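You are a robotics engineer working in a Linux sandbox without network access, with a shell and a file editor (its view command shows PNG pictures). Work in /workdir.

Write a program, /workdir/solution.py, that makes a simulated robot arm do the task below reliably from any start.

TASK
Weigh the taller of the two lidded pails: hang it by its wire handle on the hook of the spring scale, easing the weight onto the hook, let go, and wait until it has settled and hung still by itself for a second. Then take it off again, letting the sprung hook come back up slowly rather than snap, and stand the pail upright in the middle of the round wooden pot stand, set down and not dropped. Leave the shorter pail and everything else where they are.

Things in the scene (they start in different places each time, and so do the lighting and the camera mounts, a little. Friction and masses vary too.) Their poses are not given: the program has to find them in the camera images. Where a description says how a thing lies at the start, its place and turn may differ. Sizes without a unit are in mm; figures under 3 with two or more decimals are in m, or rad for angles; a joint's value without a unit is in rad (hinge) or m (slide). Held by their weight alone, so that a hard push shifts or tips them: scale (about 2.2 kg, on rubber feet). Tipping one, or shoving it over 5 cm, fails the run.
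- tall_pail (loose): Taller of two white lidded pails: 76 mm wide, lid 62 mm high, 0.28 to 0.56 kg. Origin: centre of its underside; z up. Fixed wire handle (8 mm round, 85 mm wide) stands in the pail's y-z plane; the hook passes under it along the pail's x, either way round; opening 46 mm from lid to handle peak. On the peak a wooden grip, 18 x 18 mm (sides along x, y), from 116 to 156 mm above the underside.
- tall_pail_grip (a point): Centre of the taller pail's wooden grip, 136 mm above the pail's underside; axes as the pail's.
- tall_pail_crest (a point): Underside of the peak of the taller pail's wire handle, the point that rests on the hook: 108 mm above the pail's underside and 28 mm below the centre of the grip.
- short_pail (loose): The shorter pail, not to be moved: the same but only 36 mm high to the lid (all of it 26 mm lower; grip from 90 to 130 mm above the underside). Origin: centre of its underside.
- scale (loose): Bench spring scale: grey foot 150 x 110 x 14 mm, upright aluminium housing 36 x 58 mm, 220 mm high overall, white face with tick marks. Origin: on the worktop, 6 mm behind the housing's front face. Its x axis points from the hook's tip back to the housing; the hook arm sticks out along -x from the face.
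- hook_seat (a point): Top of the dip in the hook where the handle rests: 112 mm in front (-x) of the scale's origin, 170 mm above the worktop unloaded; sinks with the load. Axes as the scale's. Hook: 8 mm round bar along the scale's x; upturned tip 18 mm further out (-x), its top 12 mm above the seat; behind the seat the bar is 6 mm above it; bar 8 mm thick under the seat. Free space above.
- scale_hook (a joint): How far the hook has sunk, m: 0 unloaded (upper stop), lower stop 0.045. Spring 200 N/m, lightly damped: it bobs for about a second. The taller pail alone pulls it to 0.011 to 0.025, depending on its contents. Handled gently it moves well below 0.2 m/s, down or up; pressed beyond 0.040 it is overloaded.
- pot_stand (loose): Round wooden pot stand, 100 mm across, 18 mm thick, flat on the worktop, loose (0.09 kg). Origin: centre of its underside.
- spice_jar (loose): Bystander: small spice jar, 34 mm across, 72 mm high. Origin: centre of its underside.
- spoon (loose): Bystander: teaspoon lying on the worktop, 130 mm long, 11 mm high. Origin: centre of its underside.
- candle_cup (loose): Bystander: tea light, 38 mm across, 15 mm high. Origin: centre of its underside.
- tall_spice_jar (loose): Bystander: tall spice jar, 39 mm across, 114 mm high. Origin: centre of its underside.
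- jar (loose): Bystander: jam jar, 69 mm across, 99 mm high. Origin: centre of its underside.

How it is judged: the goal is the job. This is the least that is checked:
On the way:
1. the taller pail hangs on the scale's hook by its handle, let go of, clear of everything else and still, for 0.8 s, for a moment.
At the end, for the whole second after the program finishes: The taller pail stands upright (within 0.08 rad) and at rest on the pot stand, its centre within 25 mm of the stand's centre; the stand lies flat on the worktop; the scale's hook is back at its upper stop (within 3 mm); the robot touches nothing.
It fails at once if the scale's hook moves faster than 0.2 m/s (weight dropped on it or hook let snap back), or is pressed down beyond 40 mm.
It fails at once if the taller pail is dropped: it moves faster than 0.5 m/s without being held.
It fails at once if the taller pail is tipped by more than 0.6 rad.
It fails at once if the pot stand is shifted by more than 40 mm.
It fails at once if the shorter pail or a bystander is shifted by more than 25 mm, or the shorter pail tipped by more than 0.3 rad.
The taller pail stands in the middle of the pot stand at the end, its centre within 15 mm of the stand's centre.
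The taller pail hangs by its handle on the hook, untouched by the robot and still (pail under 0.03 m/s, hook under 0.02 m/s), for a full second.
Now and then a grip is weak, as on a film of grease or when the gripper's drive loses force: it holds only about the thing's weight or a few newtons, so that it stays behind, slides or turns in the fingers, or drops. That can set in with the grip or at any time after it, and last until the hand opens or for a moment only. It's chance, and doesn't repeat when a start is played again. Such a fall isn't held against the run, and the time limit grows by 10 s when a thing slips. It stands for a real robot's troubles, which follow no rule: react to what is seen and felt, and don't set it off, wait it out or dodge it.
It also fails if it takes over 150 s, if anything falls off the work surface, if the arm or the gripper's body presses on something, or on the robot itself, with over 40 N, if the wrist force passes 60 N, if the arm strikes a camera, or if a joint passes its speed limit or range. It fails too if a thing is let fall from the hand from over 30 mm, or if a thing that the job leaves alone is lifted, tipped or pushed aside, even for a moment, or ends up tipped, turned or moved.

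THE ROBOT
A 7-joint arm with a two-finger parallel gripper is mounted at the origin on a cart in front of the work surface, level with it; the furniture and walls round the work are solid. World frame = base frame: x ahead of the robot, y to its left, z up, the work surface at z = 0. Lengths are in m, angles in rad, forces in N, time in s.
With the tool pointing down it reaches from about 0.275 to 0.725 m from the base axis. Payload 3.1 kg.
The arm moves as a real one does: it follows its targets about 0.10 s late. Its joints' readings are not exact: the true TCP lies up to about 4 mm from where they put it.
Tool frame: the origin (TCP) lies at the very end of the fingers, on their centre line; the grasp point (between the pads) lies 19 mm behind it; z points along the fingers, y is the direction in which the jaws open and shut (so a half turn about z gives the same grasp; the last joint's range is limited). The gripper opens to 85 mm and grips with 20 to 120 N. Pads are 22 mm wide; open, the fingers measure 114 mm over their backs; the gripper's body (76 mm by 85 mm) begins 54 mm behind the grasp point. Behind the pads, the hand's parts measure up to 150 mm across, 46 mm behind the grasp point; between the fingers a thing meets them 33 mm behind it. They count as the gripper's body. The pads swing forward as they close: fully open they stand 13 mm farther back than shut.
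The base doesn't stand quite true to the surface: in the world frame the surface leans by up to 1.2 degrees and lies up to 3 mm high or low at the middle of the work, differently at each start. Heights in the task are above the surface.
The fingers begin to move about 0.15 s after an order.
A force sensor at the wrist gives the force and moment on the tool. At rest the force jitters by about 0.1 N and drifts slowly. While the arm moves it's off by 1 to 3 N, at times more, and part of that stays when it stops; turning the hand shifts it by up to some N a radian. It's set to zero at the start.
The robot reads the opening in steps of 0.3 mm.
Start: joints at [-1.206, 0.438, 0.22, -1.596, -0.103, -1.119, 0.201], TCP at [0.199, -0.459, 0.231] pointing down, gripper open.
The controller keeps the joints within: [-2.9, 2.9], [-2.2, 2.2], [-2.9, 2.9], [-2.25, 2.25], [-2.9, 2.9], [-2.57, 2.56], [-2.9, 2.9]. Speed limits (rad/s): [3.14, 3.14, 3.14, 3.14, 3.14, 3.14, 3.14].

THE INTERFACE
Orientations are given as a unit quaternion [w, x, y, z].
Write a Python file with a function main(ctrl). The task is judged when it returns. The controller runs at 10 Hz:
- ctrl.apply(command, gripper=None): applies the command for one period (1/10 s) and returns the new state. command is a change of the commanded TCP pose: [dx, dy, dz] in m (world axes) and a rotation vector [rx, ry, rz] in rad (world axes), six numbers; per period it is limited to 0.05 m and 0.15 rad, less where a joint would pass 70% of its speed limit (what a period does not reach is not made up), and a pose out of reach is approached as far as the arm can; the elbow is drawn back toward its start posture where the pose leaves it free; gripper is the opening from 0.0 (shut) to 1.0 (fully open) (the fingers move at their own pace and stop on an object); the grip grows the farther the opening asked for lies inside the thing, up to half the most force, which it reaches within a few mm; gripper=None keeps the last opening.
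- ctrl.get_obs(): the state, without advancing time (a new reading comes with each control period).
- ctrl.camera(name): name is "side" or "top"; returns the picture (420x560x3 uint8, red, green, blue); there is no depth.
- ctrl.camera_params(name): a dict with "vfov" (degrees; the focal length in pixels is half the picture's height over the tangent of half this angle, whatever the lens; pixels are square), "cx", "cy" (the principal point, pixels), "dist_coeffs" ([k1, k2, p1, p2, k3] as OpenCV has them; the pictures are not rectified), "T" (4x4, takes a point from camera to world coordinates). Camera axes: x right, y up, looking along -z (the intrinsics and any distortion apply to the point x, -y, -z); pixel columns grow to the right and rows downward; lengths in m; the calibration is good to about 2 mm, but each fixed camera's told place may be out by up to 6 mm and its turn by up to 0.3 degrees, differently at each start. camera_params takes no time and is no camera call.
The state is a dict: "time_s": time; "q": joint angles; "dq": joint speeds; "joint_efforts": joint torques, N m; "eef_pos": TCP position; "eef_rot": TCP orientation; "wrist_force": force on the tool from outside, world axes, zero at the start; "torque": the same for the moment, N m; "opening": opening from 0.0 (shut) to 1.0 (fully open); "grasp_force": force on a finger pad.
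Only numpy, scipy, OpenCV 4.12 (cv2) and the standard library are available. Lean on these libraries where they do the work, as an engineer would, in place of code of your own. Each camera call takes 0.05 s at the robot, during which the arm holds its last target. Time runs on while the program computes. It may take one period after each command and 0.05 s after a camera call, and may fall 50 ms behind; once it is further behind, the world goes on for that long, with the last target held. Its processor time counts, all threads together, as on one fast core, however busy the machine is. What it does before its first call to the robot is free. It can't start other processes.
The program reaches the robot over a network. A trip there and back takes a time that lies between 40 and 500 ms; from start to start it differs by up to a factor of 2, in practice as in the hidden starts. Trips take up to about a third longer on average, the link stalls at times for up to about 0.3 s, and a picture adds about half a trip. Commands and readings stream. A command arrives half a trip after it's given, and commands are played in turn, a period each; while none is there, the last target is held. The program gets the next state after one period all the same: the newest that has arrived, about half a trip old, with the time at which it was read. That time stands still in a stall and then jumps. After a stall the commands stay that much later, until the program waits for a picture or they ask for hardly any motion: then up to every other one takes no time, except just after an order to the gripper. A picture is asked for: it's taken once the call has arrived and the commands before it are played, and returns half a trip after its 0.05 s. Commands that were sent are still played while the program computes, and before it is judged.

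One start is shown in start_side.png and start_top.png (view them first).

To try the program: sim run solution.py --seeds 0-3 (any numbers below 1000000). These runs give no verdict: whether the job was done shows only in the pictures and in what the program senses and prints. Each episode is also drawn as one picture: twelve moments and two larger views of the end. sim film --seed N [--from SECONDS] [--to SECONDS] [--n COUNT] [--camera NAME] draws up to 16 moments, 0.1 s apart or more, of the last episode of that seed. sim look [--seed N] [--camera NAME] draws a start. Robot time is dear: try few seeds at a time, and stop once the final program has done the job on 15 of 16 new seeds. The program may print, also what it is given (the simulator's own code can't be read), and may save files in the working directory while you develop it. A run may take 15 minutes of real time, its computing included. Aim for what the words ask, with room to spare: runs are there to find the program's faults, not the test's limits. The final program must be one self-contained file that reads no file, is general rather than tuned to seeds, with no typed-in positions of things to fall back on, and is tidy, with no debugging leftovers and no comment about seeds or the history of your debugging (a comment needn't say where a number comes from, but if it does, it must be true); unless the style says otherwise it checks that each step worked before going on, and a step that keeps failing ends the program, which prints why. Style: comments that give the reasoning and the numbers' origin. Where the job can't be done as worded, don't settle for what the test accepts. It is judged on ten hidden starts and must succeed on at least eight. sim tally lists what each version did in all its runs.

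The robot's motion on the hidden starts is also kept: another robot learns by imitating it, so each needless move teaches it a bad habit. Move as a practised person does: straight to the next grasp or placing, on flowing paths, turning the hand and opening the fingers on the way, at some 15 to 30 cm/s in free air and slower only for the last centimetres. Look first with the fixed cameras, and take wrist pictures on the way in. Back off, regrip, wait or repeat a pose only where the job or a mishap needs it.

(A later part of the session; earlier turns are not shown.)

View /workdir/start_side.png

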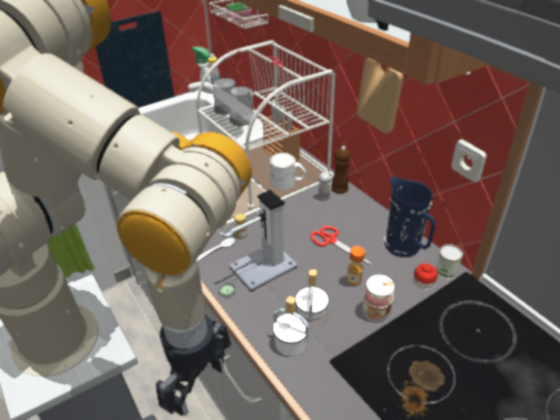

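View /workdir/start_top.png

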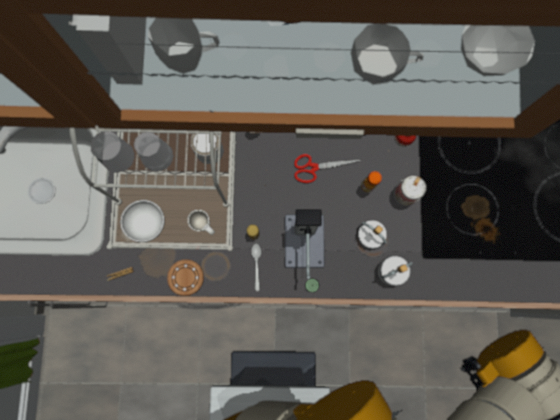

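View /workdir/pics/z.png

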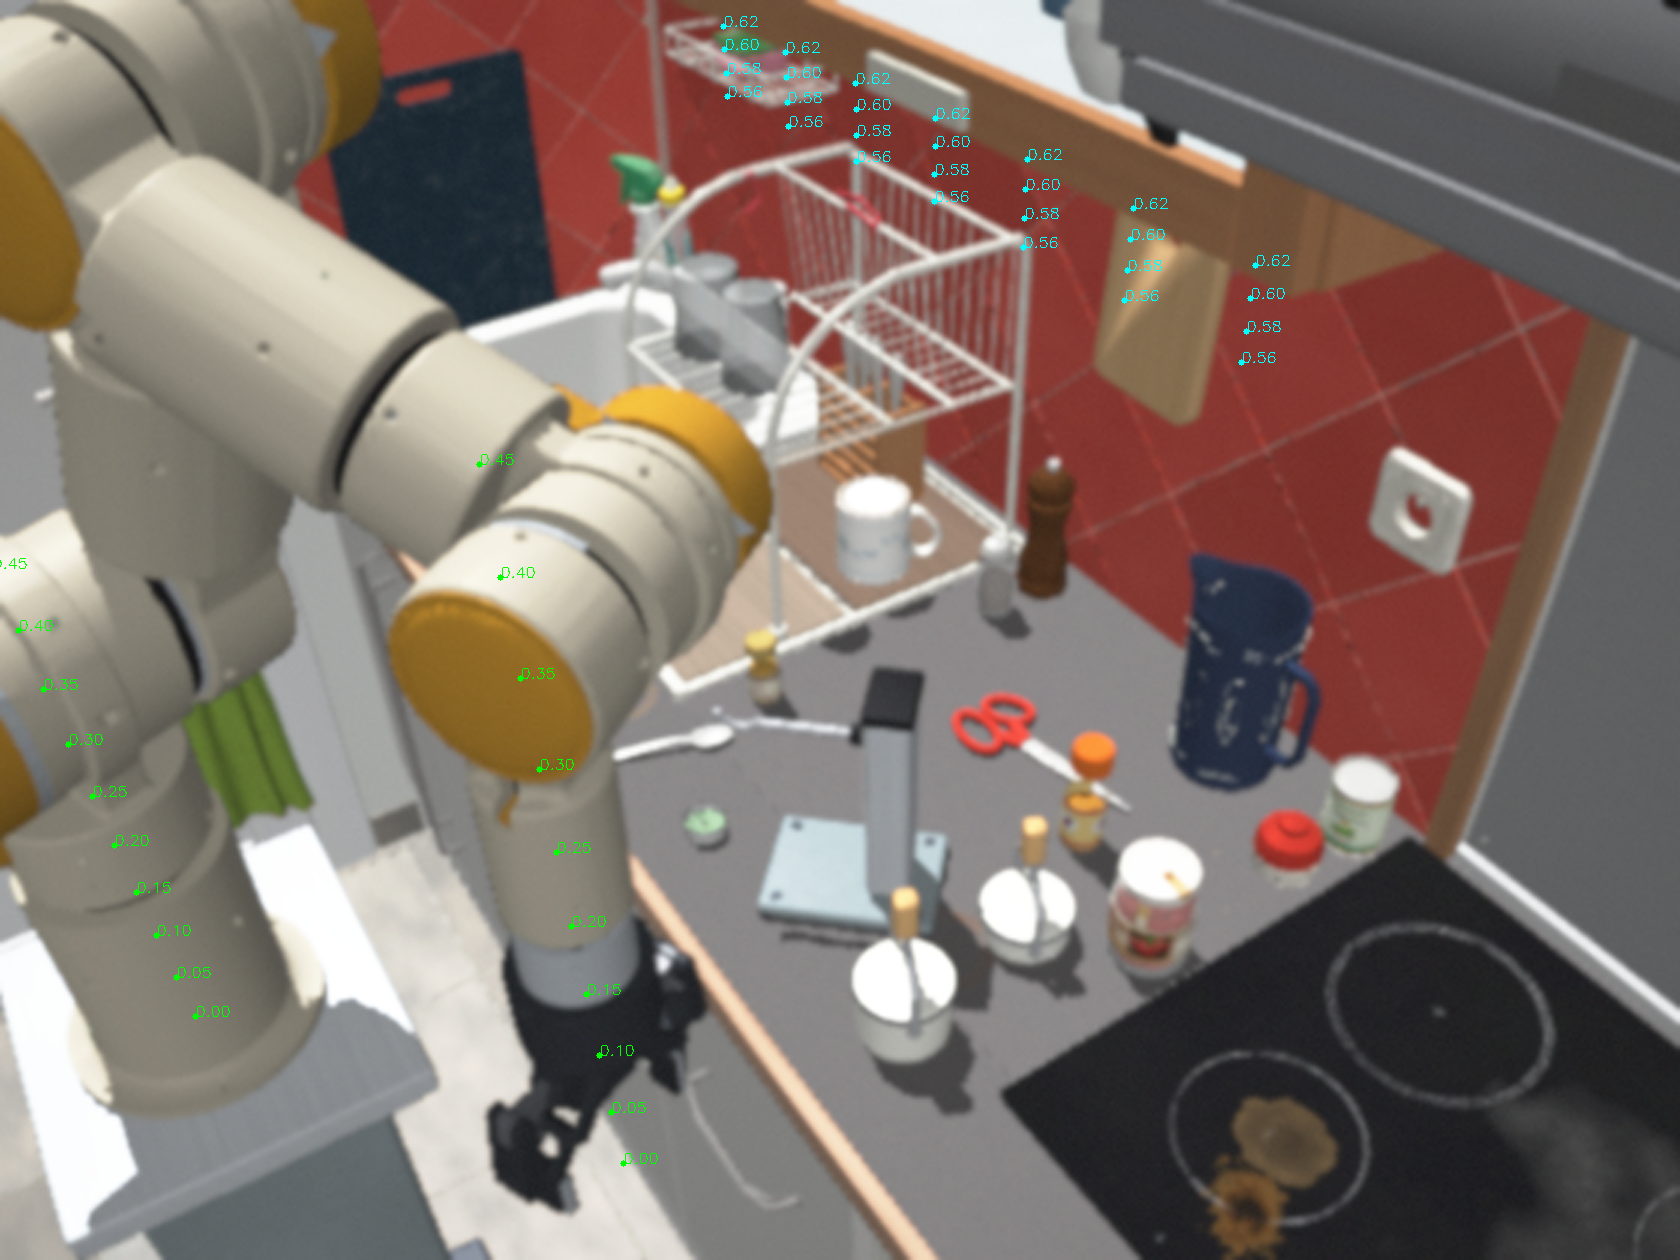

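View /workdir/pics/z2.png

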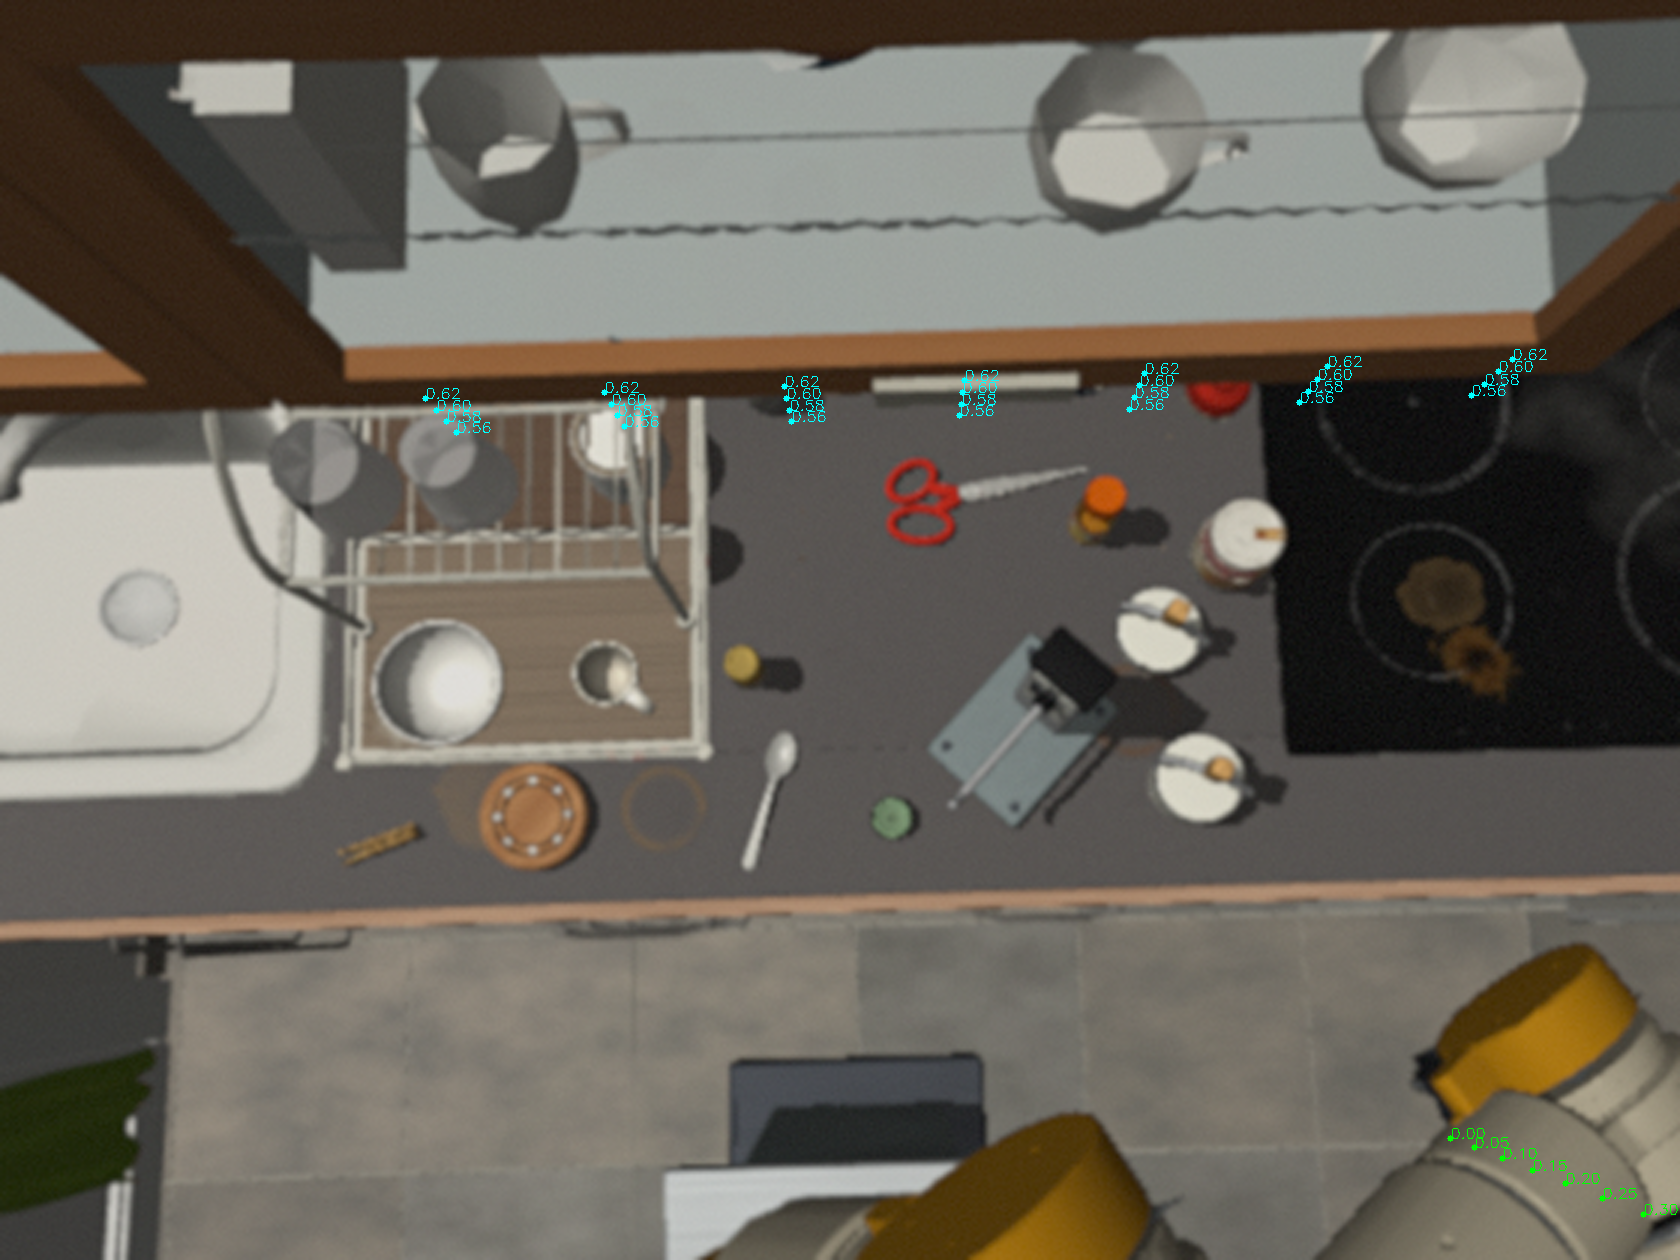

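```bash
cd /workdir; cat > kin.py <<'E'
import numpy as np, pickle
from scipy.spatial.transform import Rotation as R
def main(ctrl):
    log=[];pics=[]
    o=ctrl.get_obs();p=np.array(o["eef_pos"]);r=R.from_quat(o["eef_rot"],scalar_first=True);print(o)
    def go(P,yaw,tilt,T,g=None,pic=True):
        nonlocal p,r
        Q=R.from_euler("z",yaw)*R.from_euler("y",-tilt)*R.from_euler("x",np.pi)
        dp=np.array(P)-p;dr=(Q*r.inv()).as_rotvec();t=np.linspace(0,1,int(T*10)+1);s=t**3*(10-15*t+6*t*t)
        for a in list(np.diff(s))+[0]*8:
            p=p+dp*a;o=ctrl.apply(np.r_[dp*a,dr*a],g);log.append(dict(o,cmd=p.copy()))
        r=Q
        if pic: pics.append(dict(top=ctrl.camera("top"),side=ctrl.camera("side"),obs=ctrl.get_obs()))
    go([.42,-.25,.28],0,0,2,.5)
    go([.42,-.25,.25],0,0,1.5,.5,False)
    go([.42,-.05,.28],0,0,1.5,.2)
    go([.45,.27,.28],.5,0,2,.5)
    go([.45,.1,.28],0,.3,1.5)
    go([.58,-.17,.28],-.5,.35,2)
    go([.42,-.1,.3],1.2,.25,2)
    pickle.dump(dict(log=log,pics=pics,top_p=ctrl.camera_params("top"),side_p=ctrl.camera_params("side")),open("/workdir/data/kin.pkl","wb"))
E
sim run kin.py --seeds 4; cat > k2.py <<'E'
import pickle,cv2,numpy as np
np.set_printoptions(precision=3,suppress=True,linewidth=200)
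d=pickle.load(open("data/kin.pkl","rb"))
P=d["pics"]
cv2.imwrite("pics/z.png",np.vstack([np.hstack([p[c] for p in P[i:i+3]]) for i in(0,3) for c in("top","side")])[...,::-1])
for o in d["log"][::2]: print("%.2f"%o["time_s"],o["cmd"],((o["eef_pos"]-o["cmd"])*1000).round(1),o["wrist_force"].round(2),o["torque"],"%.3f"%o["opening"],o["q"].round(2))
E
python3 k2.py
```

View /workdir/pics/z.png

```text
seed 4: ran (30.01 s)
  peaks (forces smoothed over 0.04 s; joint_speed as a share of its limit): {'wrist_N': 1.23, 'joint_speed': 0.64}
  printed:
    {'time_s': 0.0, 'q': array([-1.20573698,  0.44522636,  0.22054248, -1.6016547 , -0.10170796,
           -1.11935807,  0.20129707]), 'dq': array([-0.00941455, -0.00308823, -0.0084991 ,  0.00282774, -0.00304054,
           -0.00095347,  0.00010183]), 'joint_efforts': array([ 5.29195991e-01, -6.23932140e+01, -3.00197506e+00,  2.07665745e+01,
           -1.80052561e+00, -3.08332106e-02, -3.80656679e-03]), 'eef_pos': array([ 0.1976346 , -0.45493556,  0.2257901 ]), 'eef_rot': array([-0.00400289,  0.83609066, -0.54855034, -0.00537604]), 'wrist_force': array([0., 0., 0.]), 'torque': array([ 0.01258533, -0.00903931,  0.01351521]), 'grasp_force': 0.0, 'opening': 1.0012177985948476}
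seed 4 drawn, picture: /workdir/pics/film_13_4.png
1 run
0.00 [ 0.198 -0.455  0.226] [-0.3 -0.2 -0.1] [0. 0. 0.] [ 0.013 -0.009  0.014] 1.001 [-1.21  0.45  0.22 -1.6  -0.1  -1.12  0.2 ]
0.02 [ 0.204 -0.449  0.227] [-6.1 -5.5 -1.4] [-0.32 -0.12  0.32] [-0.011  0.013 -0.002] 1.001 [-1.21  0.45  0.22 -1.6  -0.1  -1.12  0.2 ]
0.25 [ 0.221 -0.434  0.231] [-23.1 -21.2  -5.6] [ 0.08 -0.1   0.21] [-0.003  0.01  -0.   ] 1.001 [-1.21  0.45  0.22 -1.6  -0.1  -1.12  0.2 ]
0.44 [ 0.25  -0.407  0.239] [-52.3 -48.2 -12.7] [0.05 0.   0.14] [ 0.001 -0.015 -0.005] 1.001 [-1.21  0.45  0.22 -1.6  -0.1  -1.12  0.2 ]
0.64 [ 0.288 -0.372  0.248] [-89.8 -83.8 -19.5] [-0.86 -0.39 -0.11] [-0.024  0.067  0.004] 0.704 [-1.2   0.44  0.22 -1.6  -0.1  -1.12  0.2 ]
0.77 [ 0.33  -0.333  0.258] [-123.3 -118.   -25.6] [-0.73  0.04  0.34] [-0.02   0.037 -0.013] 0.507 [-1.19  0.43  0.23 -1.61 -0.1  -1.12  0.18]
1.05 [ 0.368 -0.298  0.267] [-128.8 -124.   -26.2] [-0.09  0.75  0.52] [-0.015  0.028  0.001] 0.501 [-1.13  0.38  0.26 -1.65 -0.11 -1.12  0.11]
1.24 [ 0.397 -0.271  0.274] [-123.6 -120.8  -24.8] [ 0.49 -0.57  0.35] [0.002 0.038 0.011] 0.501 [-1.07  0.34  0.3  -1.68 -0.11 -1.12  0.04]
1.38 [ 0.414 -0.255  0.279] [-112.1 -110.1  -21.8] [ 0.84  0.46 -1.41] [-0.002  0.019  0.003] 0.501 [-1.02  0.32  0.34 -1.7  -0.11 -1.14 -0.02]
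1.65 [ 0.42 -0.25  0.28] [-65.6 -63.7 -11.4] [-0.56 -0.81  0.6 ] [ 0.027 -0.001  0.012] 0.501 [-0.92  0.29  0.41 -1.7  -0.12 -1.17 -0.13]
1.85 [ 0.42 -0.25  0.28] [-33.  -32.7  -3.7] [ 1.32  0.8  -0.13] [ 0.037 -0.014  0.015] 0.501 [-0.86  0.29  0.45 -1.68 -0.13 -1.19 -0.2 ]
2.02 [ 0.42 -0.25  0.28] [-12.4 -15.3   4.2] [0.19 0.22 0.61] [ 0.045 -0.007  0.008] 0.501 [-0.82  0.29  0.47 -1.66 -0.14 -1.22 -0.25]
2.25 [ 0.42 -0.25  0.28] [ 0.1 -4.5  5.9] [ 0.23 -0.09 -0.07] [ 0.014 -0.002  0.004] 0.501 [-0.79  0.3   0.48 -1.63 -0.14 -1.23 -0.28]
2.35 [ 0.42 -0.25  0.28] [ 1.9 -3.1  5.7] [0.77 0.07 0.04] [ 0.039 -0.015  0.008] 0.501 [-0.78  0.3   0.47 -1.63 -0.14 -1.23 -0.28]
4.52 [ 0.42 -0.25  0.28] [ 1.2 -3.8  5.6] [ 0.24 -0.12  0.21] [0.002 0.005 0.007] 0.501 [-0.73  0.32  0.4  -1.6  -0.13 -1.23 -0.3 ]
4.67 [ 0.42  -0.25   0.278] [ 1.2 -3.8  7.2] [ 0.41 -0.26 -0.07] [ 0.011  0.017 -0.01 ] 0.501 [-0.73  0.32  0.4  -1.6  -0.13 -1.23 -0.3 ]
4.88 [ 0.42  -0.25   0.274] [ 1.2 -3.8 11.8] [ 0.6  -0.24  0.2 ] [0.022 0.015 0.004] 0.501 [-0.73  0.32  0.4  -1.6  -0.13 -1.23 -0.3 ]
5.03 [ 0.42  -0.25   0.267] [ 1.2 -3.8 18.6] [0.4  0.02 0.17] [ 0.015 -0.001  0.006] 0.501 [-0.73  0.32  0.4  -1.6  -0.13 -1.23 -0.3 ]
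5.30 [ 0.42 -0.25  0.26] [ 0.5 -4.  25.5] [0.51 0.02 0.23] [-0.     0.002  0.014] 0.501 [-0.72  0.32  0.39 -1.6  -0.12 -1.23 -0.31]
5.53 [ 0.42  -0.25   0.254] [ 1.  -4.  28.3] [ 0.39 -0.22 -0.18] [-0.006  0.006  0.001] 0.501 [-0.71  0.33  0.37 -1.6  -0.12 -1.23 -0.31]
5.67 [ 0.42  -0.25   0.251] [ 2.6 -4.6 27.8] [ 0.59 -0.46  0.78] [ 0.007  0.008 -0.01 ] 0.501 [-0.7   0.33  0.36 -1.6  -0.12 -1.21 -0.31]
5.87 [ 0.42 -0.25  0.25] [ 1.4 -4.  20.2] [ 0.47 -0.44 -0.14] [0.017 0.018 0.002] 0.501 [-0.69  0.34  0.35 -1.62 -0.12 -1.19 -0.31]
6.10 [ 0.42 -0.25  0.25] [ 1.2 -3.8 12. ] [ 0.29  0.18 -0.04] [-0.    -0.004  0.003] 0.501 [-0.68  0.35  0.34 -1.63 -0.12 -1.17 -0.32]
6.32 [ 0.42 -0.25  0.25] [ 1.1 -3.8  7.1] [ 0.17 -0.41  0.19] [0.009 0.015 0.004] 0.501 [-0.67  0.36  0.32 -1.63 -0.12 -1.16 -0.32]
6.52 [ 0.42 -0.25  0.25] [ 0.8 -3.7  5.4] [ 0.38 -0.08  0.21] [0.002 0.02  0.031] 0.501 [-0.66  0.36  0.32 -1.63 -0.12 -1.15 -0.32]
6.72 [ 0.42 -0.25  0.25] [-0.3 -3.2  4.5] [ 0.53 -0.17  0.07] [-0.001 -0.003  0.001] 0.501 [-0.66  0.36  0.31 -1.63 -0.11 -1.15 -0.32]
6.92 [ 0.42  -0.246  0.251] [ 0.2 -7.3  4.3] [ 0.48 -0.26  0.19] [0.004 0.003 0.011] 0.501 [-0.65  0.37  0.3  -1.63 -0.11 -1.15 -0.32]
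7.12 [ 0.42  -0.226  0.254] [  0.9 -28.1   1.6] [ 0.49 -0.39 -0.  ] [ 0.002  0.009 -0.003] 0.501 [-0.65  0.37  0.29 -1.63 -0.11 -1.15 -0.33]
7.31 [ 0.42  -0.187  0.26 ] [  1.2 -67.3  -4.1] [ 0.64 -0.28  0.29] [0.001 0.009 0.003] 0.501 [-0.64  0.37  0.29 -1.62 -0.11 -1.15 -0.33]
7.52 [ 0.42  -0.138  0.267] [   1.3 -115.7  -11.4] [-0.35 -0.7  -0.11] [-0.022  0.026  0.007] 0.444 [-0.64  0.37  0.28 -1.62 -0.11 -1.15 -0.33]
7.69 [ 0.42  -0.092  0.274] [   2.1 -152.6  -18.5] [ 0.87 -0.69  0.19] [-0.048  0.012  0.018] 0.201 [-0.62  0.37  0.28 -1.63 -0.1  -1.15 -0.32]
7.85 [ 0.42  -0.062  0.278] [   1.2 -161.3  -19.1] [ 0.47 -0.88  0.2 ] [-0.04   0.03   0.007] 0.201 [-0.58  0.34  0.27 -1.66 -0.09 -1.15 -0.28]
8.12 [ 0.42  -0.051  0.28 ] [   1.3 -115.   -10.9] [ 0.47 -0.5  -0.62] [ 0.01   0.006 -0.001] 0.201 [-0.47  0.27  0.27 -1.72 -0.08 -1.15 -0.17]
8.28 [ 0.42 -0.05  0.28] [  2.1 -77.7  -4.7] [0.47 0.44 0.01] [ 0.018  0.009 -0.   ] 0.201 [-0.39  0.24  0.28 -1.75 -0.07 -1.15 -0.09]
8.53 [ 0.42 -0.05  0.28] [  3.2 -27.2   3.1] [-0.83  0.05 -0.49] [0.065 0.021 0.002] 0.201 [-0.29  0.2   0.29 -1.78 -0.06 -1.15  0.02]
8.68 [ 0.42 -0.05  0.28] [  2.5 -10.6   5.4] [ 0.42 -0.02  0.13] [0.046 0.016 0.014] 0.201 [-0.25  0.19  0.29 -1.78 -0.06 -1.16  0.06]
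8.88 [ 0.42 -0.05  0.28] [ 1.6 -2.6  5.5] [0.64 0.02 0.04] [ 0.044 -0.004  0.011] 0.201 [-0.23  0.19  0.29 -1.78 -0.06 -1.17  0.07]
10.88 [ 0.42 -0.05  0.28] [ 1.  -4.2  5.5] [ 0.07 -0.37  0.25] [0.009 0.014 0.01 ] 0.201 [-0.2   0.2   0.25 -1.76 -0.05 -1.17  0.06]
11.07 [ 0.421 -0.041  0.28 ] [  0.3 -12.3   5.5] [ 0.47 -0.36  0.25] [0.005 0.019 0.003] 0.201 [-0.2   0.2   0.25 -1.76 -0.05 -1.17  0.06]
11.29 [ 0.423 -0.017  0.28 ] [ -2.  -36.9   5.5] [ 0.26 -0.04  0.29] [0.009 0.018 0.012] 0.201 [-0.2   0.2   0.25 -1.76 -0.05 -1.17  0.06]
11.49 [0.427 0.025 0.28 ] [ -5.7 -78.9   5.7] [ 0.59 -0.57  0.09] [-0.026  0.014  0.008] 0.270 [-0.2   0.2   0.24 -1.76 -0.05 -1.17  0.06]
11.64 [0.432 0.08  0.28 ] [ -10.5 -129.1    5.5] [ 0.71 -0.8  -0.58] [-0.021  0.014  0.002] 0.498 [-0.18  0.2   0.24 -1.76 -0.05 -1.17  0.07]
11.82 [0.438 0.14  0.28 ] [ -14.5 -175.7    5.5] [-0.04 -1.32  0.36] [-0.079  0.034 -0.007] 0.501 [-0.15  0.2   0.24 -1.76 -0.05 -1.17  0.08]
12.08 [0.443 0.195 0.28 ] [ -14.9 -180.7    4.6] [ 0.94 -0.83  0.13] [-0.035 -0.008  0.017] 0.501 [-0.07  0.2   0.28 -1.76 -0.06 -1.17  0.13]
12.24 [0.447 0.237 0.28 ] [ -17.7 -182.5    5. ] [ 0.55  0.47 -0.34] [-0.025  0.054  0.007] 0.501 [-0.    0.2   0.31 -1.76 -0.07 -1.18  0.17]
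12.46 [0.449 0.261 0.28 ] [ -13.9 -143.5    5.4] [ 0.56 -0.35  0.08] [-0.004 -0.003  0.008] 0.501 [ 0.09  0.23  0.37 -1.72 -0.09 -1.19  0.22]
12.67 [0.45 0.27 0.28] [ -9.5 -92.1   5.1] [1.04 0.66 0.2 ] [0.026 0.005 0.   ] 0.501 [ 0.18  0.27  0.42 -1.67 -0.12 -1.21  0.27]
12.88 [0.45 0.27 0.28] [ -5.2 -43.    4.7] [0.83 0.43 0.09] [0.041 0.019 0.001] 0.501 [ 0.24  0.32  0.46 -1.6  -0.15 -1.24  0.3 ]
13.09 [0.45 0.27 0.28] [ -0.9 -14.9   4.9] [0.6  0.41 0.11] [ 0.036 -0.006  0.008] 0.501 [ 0.28  0.36  0.48 -1.55 -0.17 -1.26  0.31]
13.26 [0.45 0.27 0.28] [ 0.2 -4.7  5.1] [ 0.58  0.47 -0.11] [0.023 0.009 0.014] 0.501 [ 0.3   0.37  0.48 -1.53 -0.18 -1.27  0.31]
13.44 [0.45 0.27 0.28] [ 1.1 -3.8  5.6] [ 0.71 -0.07  0.35] [-0.008  0.007  0.001] 0.501 [ 0.32  0.38  0.47 -1.52 -0.18 -1.27  0.31]
15.35 [0.45 0.27 0.28] [ 1.1 -3.3  5.5] [ 0.65 -0.41  0.1 ] [0.01  0.017 0.014] 0.501 [ 0.35  0.39  0.42 -1.5  -0.16 -1.28  0.29]
15.51 [0.45 0.26 0.28] [1.1 6.1 5.5] [ 0.61 -0.13 -0.13] [0.008 0.003 0.013] 0.501 [ 0.35  0.39  0.42 -1.5  -0.16 -1.28  0.29]
15.79 [0.45  0.234 0.28 ] [ 1.1 31.9  5.5] [ 0.37 -0.02  0.31] [ 0.015  0.008 -0.001] 0.501 [ 0.35  0.39  0.42 -1.5  -0.16 -1.28  0.29]
15.98 [0.45  0.196 0.28 ] [ 0.9 69.6  5.4] [ 0.33 -0.24 -0.18] [ 0.     0.009 -0.004] 0.501 [ 0.35  0.39  0.41 -1.5  -0.16 -1.28  0.29]
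16.18 [0.45  0.154 0.28 ] [  1.9 108.1   4. ] [ 0.44  1.07 -0.05] [ 0.076 -0.021 -0.   ] 0.501 [ 0.36  0.39  0.4  -1.51 -0.16 -1.26  0.29]
16.33 [0.45  0.121 0.28 ] [  1.2 130.    3.9] [ 0.73  0.29 -0.55] [0.022 0.049 0.019] 0.501 [ 0.36  0.36  0.37 -1.55 -0.15 -1.22  0.3 ]
16.49 [0.45  0.103 0.28 ] [  1.5 124.9   5.1] [-0.02 -0.38  0.38] [0.046 0.06  0.008] 0.501 [ 0.37  0.32  0.31 -1.61 -0.14 -1.15  0.33]
16.76 [0.45 0.1  0.28] [ 0.7 75.3  5.6] [ 1.13 -0.09 -0.1 ] [-0.022  0.162  0.005] 0.501 [ 0.38  0.23  0.19 -1.77 -0.14 -1.    0.4 ]
16.98 [0.45 0.1  0.28] [-0.2 33.2  5.8] [ 0.22 -1.08 -0.02] [-0.04   0.254 -0.017] 0.501 [ 0.39  0.17  0.11 -1.87 -0.15 -0.88  0.47]
17.18 [0.45 0.1  0.28] [-0.4  6.   5.8] [-0.04 -0.16  0.08] [-0.042  0.297 -0.007] 0.501 [ 0.39  0.14  0.05 -1.94 -0.18 -0.8   0.52]
17.37 [0.45 0.1  0.28] [ 0.6 -2.6  5.7] [ 0.13 -0.17  0.13] [-0.003  0.304 -0.005] 0.501 [ 0.39  0.13  0.04 -1.96 -0.19 -0.78  0.55]
17.57 [0.45 0.1  0.28] [ 1.1 -3.4  5.8] [0.62 0.23 0.2 ] [0.02  0.281 0.005] 0.501 [ 0.4   0.13  0.03 -1.96 -0.19 -0.77  0.55]
19.54 [0.451 0.098 0.28 ] [ 0.  -1.6  5.5] [ 0.1  -0.06  0.03] [ 0.01   0.299 -0.002] 0.501 [ 0.41  0.13  0.02 -1.96 -0.19 -0.77  0.55]
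19.69 [0.458 0.084 0.28 ] [-6.4 11.8  5.5] [ 0.11 -0.37  0.08] [ 0.013  0.286 -0.004] 0.501 [ 0.41  0.13  0.02 -1.96 -0.19 -0.77  0.55]
19.94 [0.471 0.056 0.28 ] [-20.1  40.2   5.5] [0.31 0.05 0.1 ] [0.009 0.297 0.005] 0.501 [ 0.41  0.13  0.02 -1.96 -0.19 -0.77  0.55]
20.12 [0.491 0.014 0.28 ] [-39.5  80.6   5.5] [-0.2  -0.06 -0.21] [-0.001  0.32   0.008] 0.501 [ 0.41  0.14  0.02 -1.95 -0.19 -0.77  0.54]
20.30 [ 0.515 -0.035  0.28 ] [-58.6 122.2   5.6] [-0.06 -0.28  0.47] [0.045 0.301 0.006] 0.501 [ 0.39  0.14  0.01 -1.94 -0.19 -0.77  0.53]
20.51 [ 0.539 -0.084  0.28 ] [-69.3 143.3   5.5] [ 0.48 -0.55  0.67] [ 0.012  0.246 -0.011] 0.501 [ 0.34  0.17 -0.01 -1.92 -0.18 -0.77  0.51]
20.73 [ 0.559 -0.126  0.28 ] [-70.4 145.3   5.4] [-0.29 -0.03  0.49] [0.08  0.295 0.015] 0.501 [ 0.27  0.2  -0.03 -1.88 -0.17 -0.76  0.48]
20.93 [ 0.572 -0.154  0.28 ] [-61.5 127.4   5.2] [-0.28 -0.91 -0.28] [0.084 0.287 0.014] 0.501 [ 0.18  0.26 -0.05 -1.81 -0.16 -0.76  0.46]
21.14 [ 0.579 -0.168  0.28 ] [-40.4  86.9   5.2] [0.04 0.36 0.72] [0.116 0.299 0.001] 0.501 [ 0.07  0.32 -0.05 -1.73 -0.15 -0.77  0.44]
21.32 [ 0.58 -0.17  0.28] [-24.2  48.3   4.9] [ 0.5  -0.03  0.66] [ 0.111  0.3   -0.018] 0.501 [-0.    0.37 -0.05 -1.66 -0.15 -0.78  0.44]
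21.54 [ 0.58 -0.17  0.28] [-8.6 15.   3.9] [-0.5   0.03 -0.23] [0.159 0.3   0.001] 0.501 [-0.07  0.42 -0.04 -1.59 -0.15 -0.8   0.45]
21.74 [ 0.58 -0.17  0.28] [-1.8  1.9  4.9] [-0.56  0.39 -0.19] [ 0.19   0.322 -0.001] 0.501 [-0.1   0.44 -0.03 -1.56 -0.16 -0.81  0.46]
21.92 [ 0.58 -0.17  0.28] [ 1.  -2.8  5.6] [ 0.08 -0.17  0.41] [ 0.139  0.276 -0.002] 0.501 [-0.11  0.44 -0.02 -1.55 -0.17 -0.82  0.47]
22.09 [ 0.58 -0.17  0.28] [ 1.9 -3.6  5.3] [ 0.2  -0.12 -0.15] [ 0.176  0.305 -0.006] 0.501 [-0.11  0.44 -0.01 -1.55 -0.17 -0.82  0.47]
24.07 [ 0.579 -0.169  0.28 ] [ 2.3 -4.5  5.3] [-0.04 -0.29  0.11] [0.151 0.283 0.005] 0.501 [-0.14  0.43  0.01 -1.56 -0.19 -0.82  0.48]
24.27 [ 0.571 -0.166  0.281] [10.2 -7.9  4.3] [ 0.04 -0.29 -0.12] [ 0.159  0.292 -0.025] 0.501 [-0.14  0.43  0.01 -1.56 -0.19 -0.82  0.48]
24.49 [ 0.554 -0.159  0.283] [ 27.  -15.3   2.1] [ 0.18 -0.29  0.07] [ 0.152  0.267 -0.003] 0.501 [-0.14  0.43  0.01 -1.56 -0.19 -0.82  0.48]
24.69 [ 0.529 -0.148  0.286] [ 50.  -25.2  -1. ] [ 0.49  0.66 -0.19] [ 0.168  0.276 -0.003] 0.501 [-0.14  0.42  0.02 -1.57 -0.19 -0.82  0.47]
24.90 [ 0.5   -0.135  0.29 ] [ 71.5 -35.5  -3.2] [ 0.45 -0.28 -0.21] [0.144 0.274 0.002] 0.501 [-0.18  0.39  0.06 -1.6  -0.17 -0.81  0.36]
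25.05 [ 0.471 -0.122  0.294] [ 90.9 -44.3  -5.2] [ 1.3  -0.66 -1.08] [0.136 0.253 0.021] 0.501 [-0.22  0.36  0.09 -1.64 -0.13 -0.81  0.22]
25.29 [ 0.446 -0.111  0.297] [ 90.3 -43.9  -4.2] [1.   0.46 0.16] [ 0.025  0.306 -0.005] 0.501 [-0.35  0.28  0.18 -1.69 -0.02 -0.83 -0.17]
25.46 [ 0.429 -0.104  0.299] [ 83.2 -42.2  -3. ] [ 0.12 -0.15 -0.88] [-0.046  0.291  0.002] 0.501 [-0.44  0.24  0.23 -1.71  0.08 -0.89 -0.5 ]
25.70 [ 0.421 -0.101  0.3  ] [ 53.8 -30.3  -1.2] [ 0.66 -0.71  0.03] [-0.125  0.239 -0.001] 0.501 [-0.54  0.2   0.28 -1.72  0.17 -1.02 -0.94]
25.88 [ 0.42 -0.1   0.3 ] [ 31.7 -20.8   0.4] [-0.07 -0.44  0.27] [-0.155  0.198  0.003] 0.501 [-0.58  0.2   0.31 -1.71  0.2  -1.12 -1.19]
26.10 [ 0.42 -0.1   0.3 ] [ 11.5 -11.7   2.9] [ 0.28 -0.17  0.34] [-0.201  0.116  0.017] 0.501 [-0.6   0.19  0.32 -1.7   0.21 -1.2  -1.4 ]
26.29 [ 0.42 -0.1   0.3 ] [ 2.4 -7.3  4.2] [ 0.28  0.2  -0.42] [-0.195  0.096  0.008] 0.501 [-0.6   0.19  0.33 -1.69  0.21 -1.23 -1.49]
26.48 [ 0.42 -0.1   0.3 ] [ 0.8 -6.4  6.2] [ 0.29  0.1  -0.04] [-0.201  0.08   0.005] 0.501 [-0.6   0.19  0.33 -1.69  0.21 -1.24 -1.52]
26.68 [ 0.42 -0.1   0.3 ] [ 1.1 -5.2  7.2] [0.84 0.14 0.07] [-0.202  0.099  0.005] 0.501 [-0.59  0.19  0.31 -1.68  0.21 -1.25 -1.53]
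```

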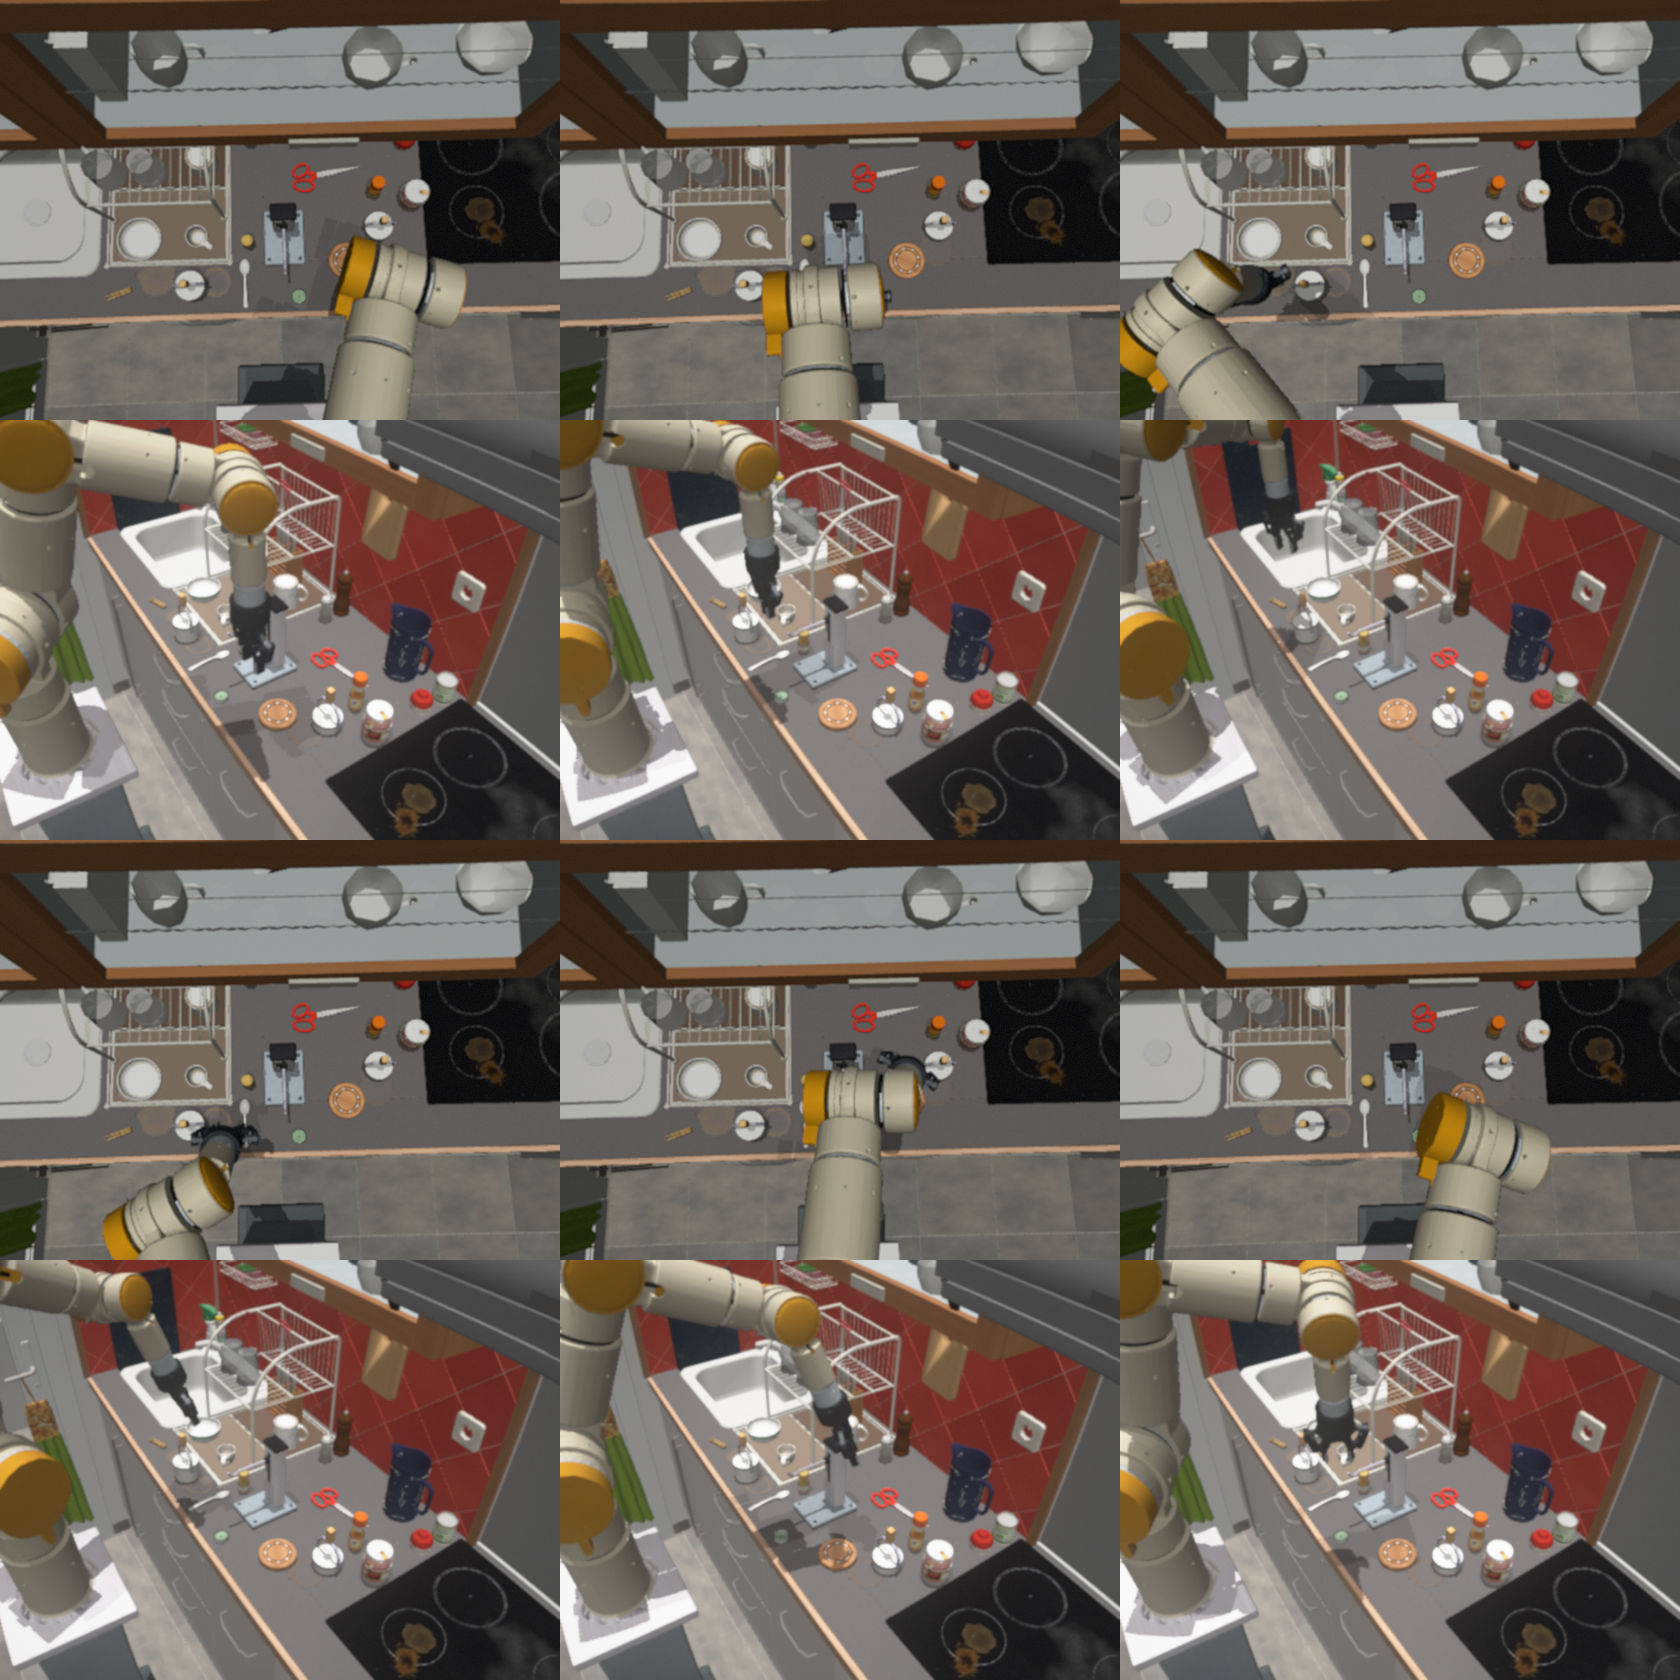

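```bash
cd /workdir; cat > k3.py <<'E'
import pickle,cv2,numpy as np,itertools
from scipy.spatial.transform import Rotation as R
np.set_printoptions(precision=4,suppress=True,linewidth=200)
d=pickle.load(open("data/kin.pkl","rb"));L=d["log"]
q=np.array([o["q"] for o in L]);P=np.array([o["eef_pos"] for o in L]);Q=R.from_quat([o["eef_rot"] for o in L],scalar_first=True)
def rots(q,s):
    r=R.identity(len(q));out=[r]
    for i in range(7): r=r*R.from_euler("zy"[i%2],s[i]*q[:,i]);out.append(r)
    return out
best=min(itertools.product([1,-1],repeat=7),key=lambda s:((e:=rots(q,s)[-1].inv()*Q)*e[0].inv()).magnitude().mean())
r=rots(q,best);e=r[-1].inv()*Q;print(best,e.mean().as_rotvec(),(e*e.mean().inv()).magnitude().max())
cols=[(0,2),(1,1),(2,2),(3,1),(3,0),(4,0),(4,2),(5,1),(6,2),(1,0),(5,0)]
A=np.stack([r[i].as_matrix()[:,:,a].ravel() for i,a in cols],1);x=np.linalg.lstsq(A,P.ravel(),rcond=None)[0]
print(dict(zip(cols,x.round(4).tolist())),np.abs(A@x-P.ravel()).max())
def proj(c,P):
    p=d[c+"_p"];f=210/np.tan(np.radians(p["vfov"])/2);q=(np.array(P,float)-p["T"][:3,3])@p["T"][:3,:3]
    x=np.array([q[0],-q[1]])/-q[2];x*=1+p["dist_coeffs"][0]*x@x;return x*f+[p["cx"],p["cy"]]
rows=[]
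for k in (0,4):
    pic=d["pics"][k];o=pic["obs"];r=[a.as_matrix()[0] for a in rots(o["q"][None],best)]
    W=o["eef_pos"]-r[6][:,2]*x[8];row=[]
    print(W,r[5][:,1])
    for c in("top","side"):
        im=cv2.resize(pic[c][...,::-1],None,fx=1.75,fy=1.75)
        for s in(-.04,.16):
            for a in np.arange(0,6.28,.2):
                cv2.circle(im,tuple(((proj(c,W+r[5]@[.055*np.cos(a),s,.055*np.sin(a)])+.5)*1.75).astype(int).tolist()),2,(0,255,0),-1)
        row.append(im)
    rows.append(np.hstack(row))
cv2.imwrite("pics/z.png",np.vstack(rows))
E
python3 k3.py
```

View /workdir/pics/z.png

```text
(1, 1, 1, -1, 1, -1, 1) [ 0.     -0.      3.1412] 6.736939152710432e-16
{(0, 2): 0.366, (1, 1): 0.1194, (2, 2): 0.4167, (3, 1): -0.0993, (3, 0): -0.0, (4, 0): -0.0, (4, 2): 0.3268, (5, 1): -0.074, (6, 2): 0.3603, (1, 0): 0.0, (5, 0): 0.0} 1.2351231148954867e-15
[ 0.4164 -0.2535  0.6457] [0.3008 0.9537 0.0032]
[ 0.4689 -0.1122  0.6223] [ 0.0433  0.9852 -0.1659]
```

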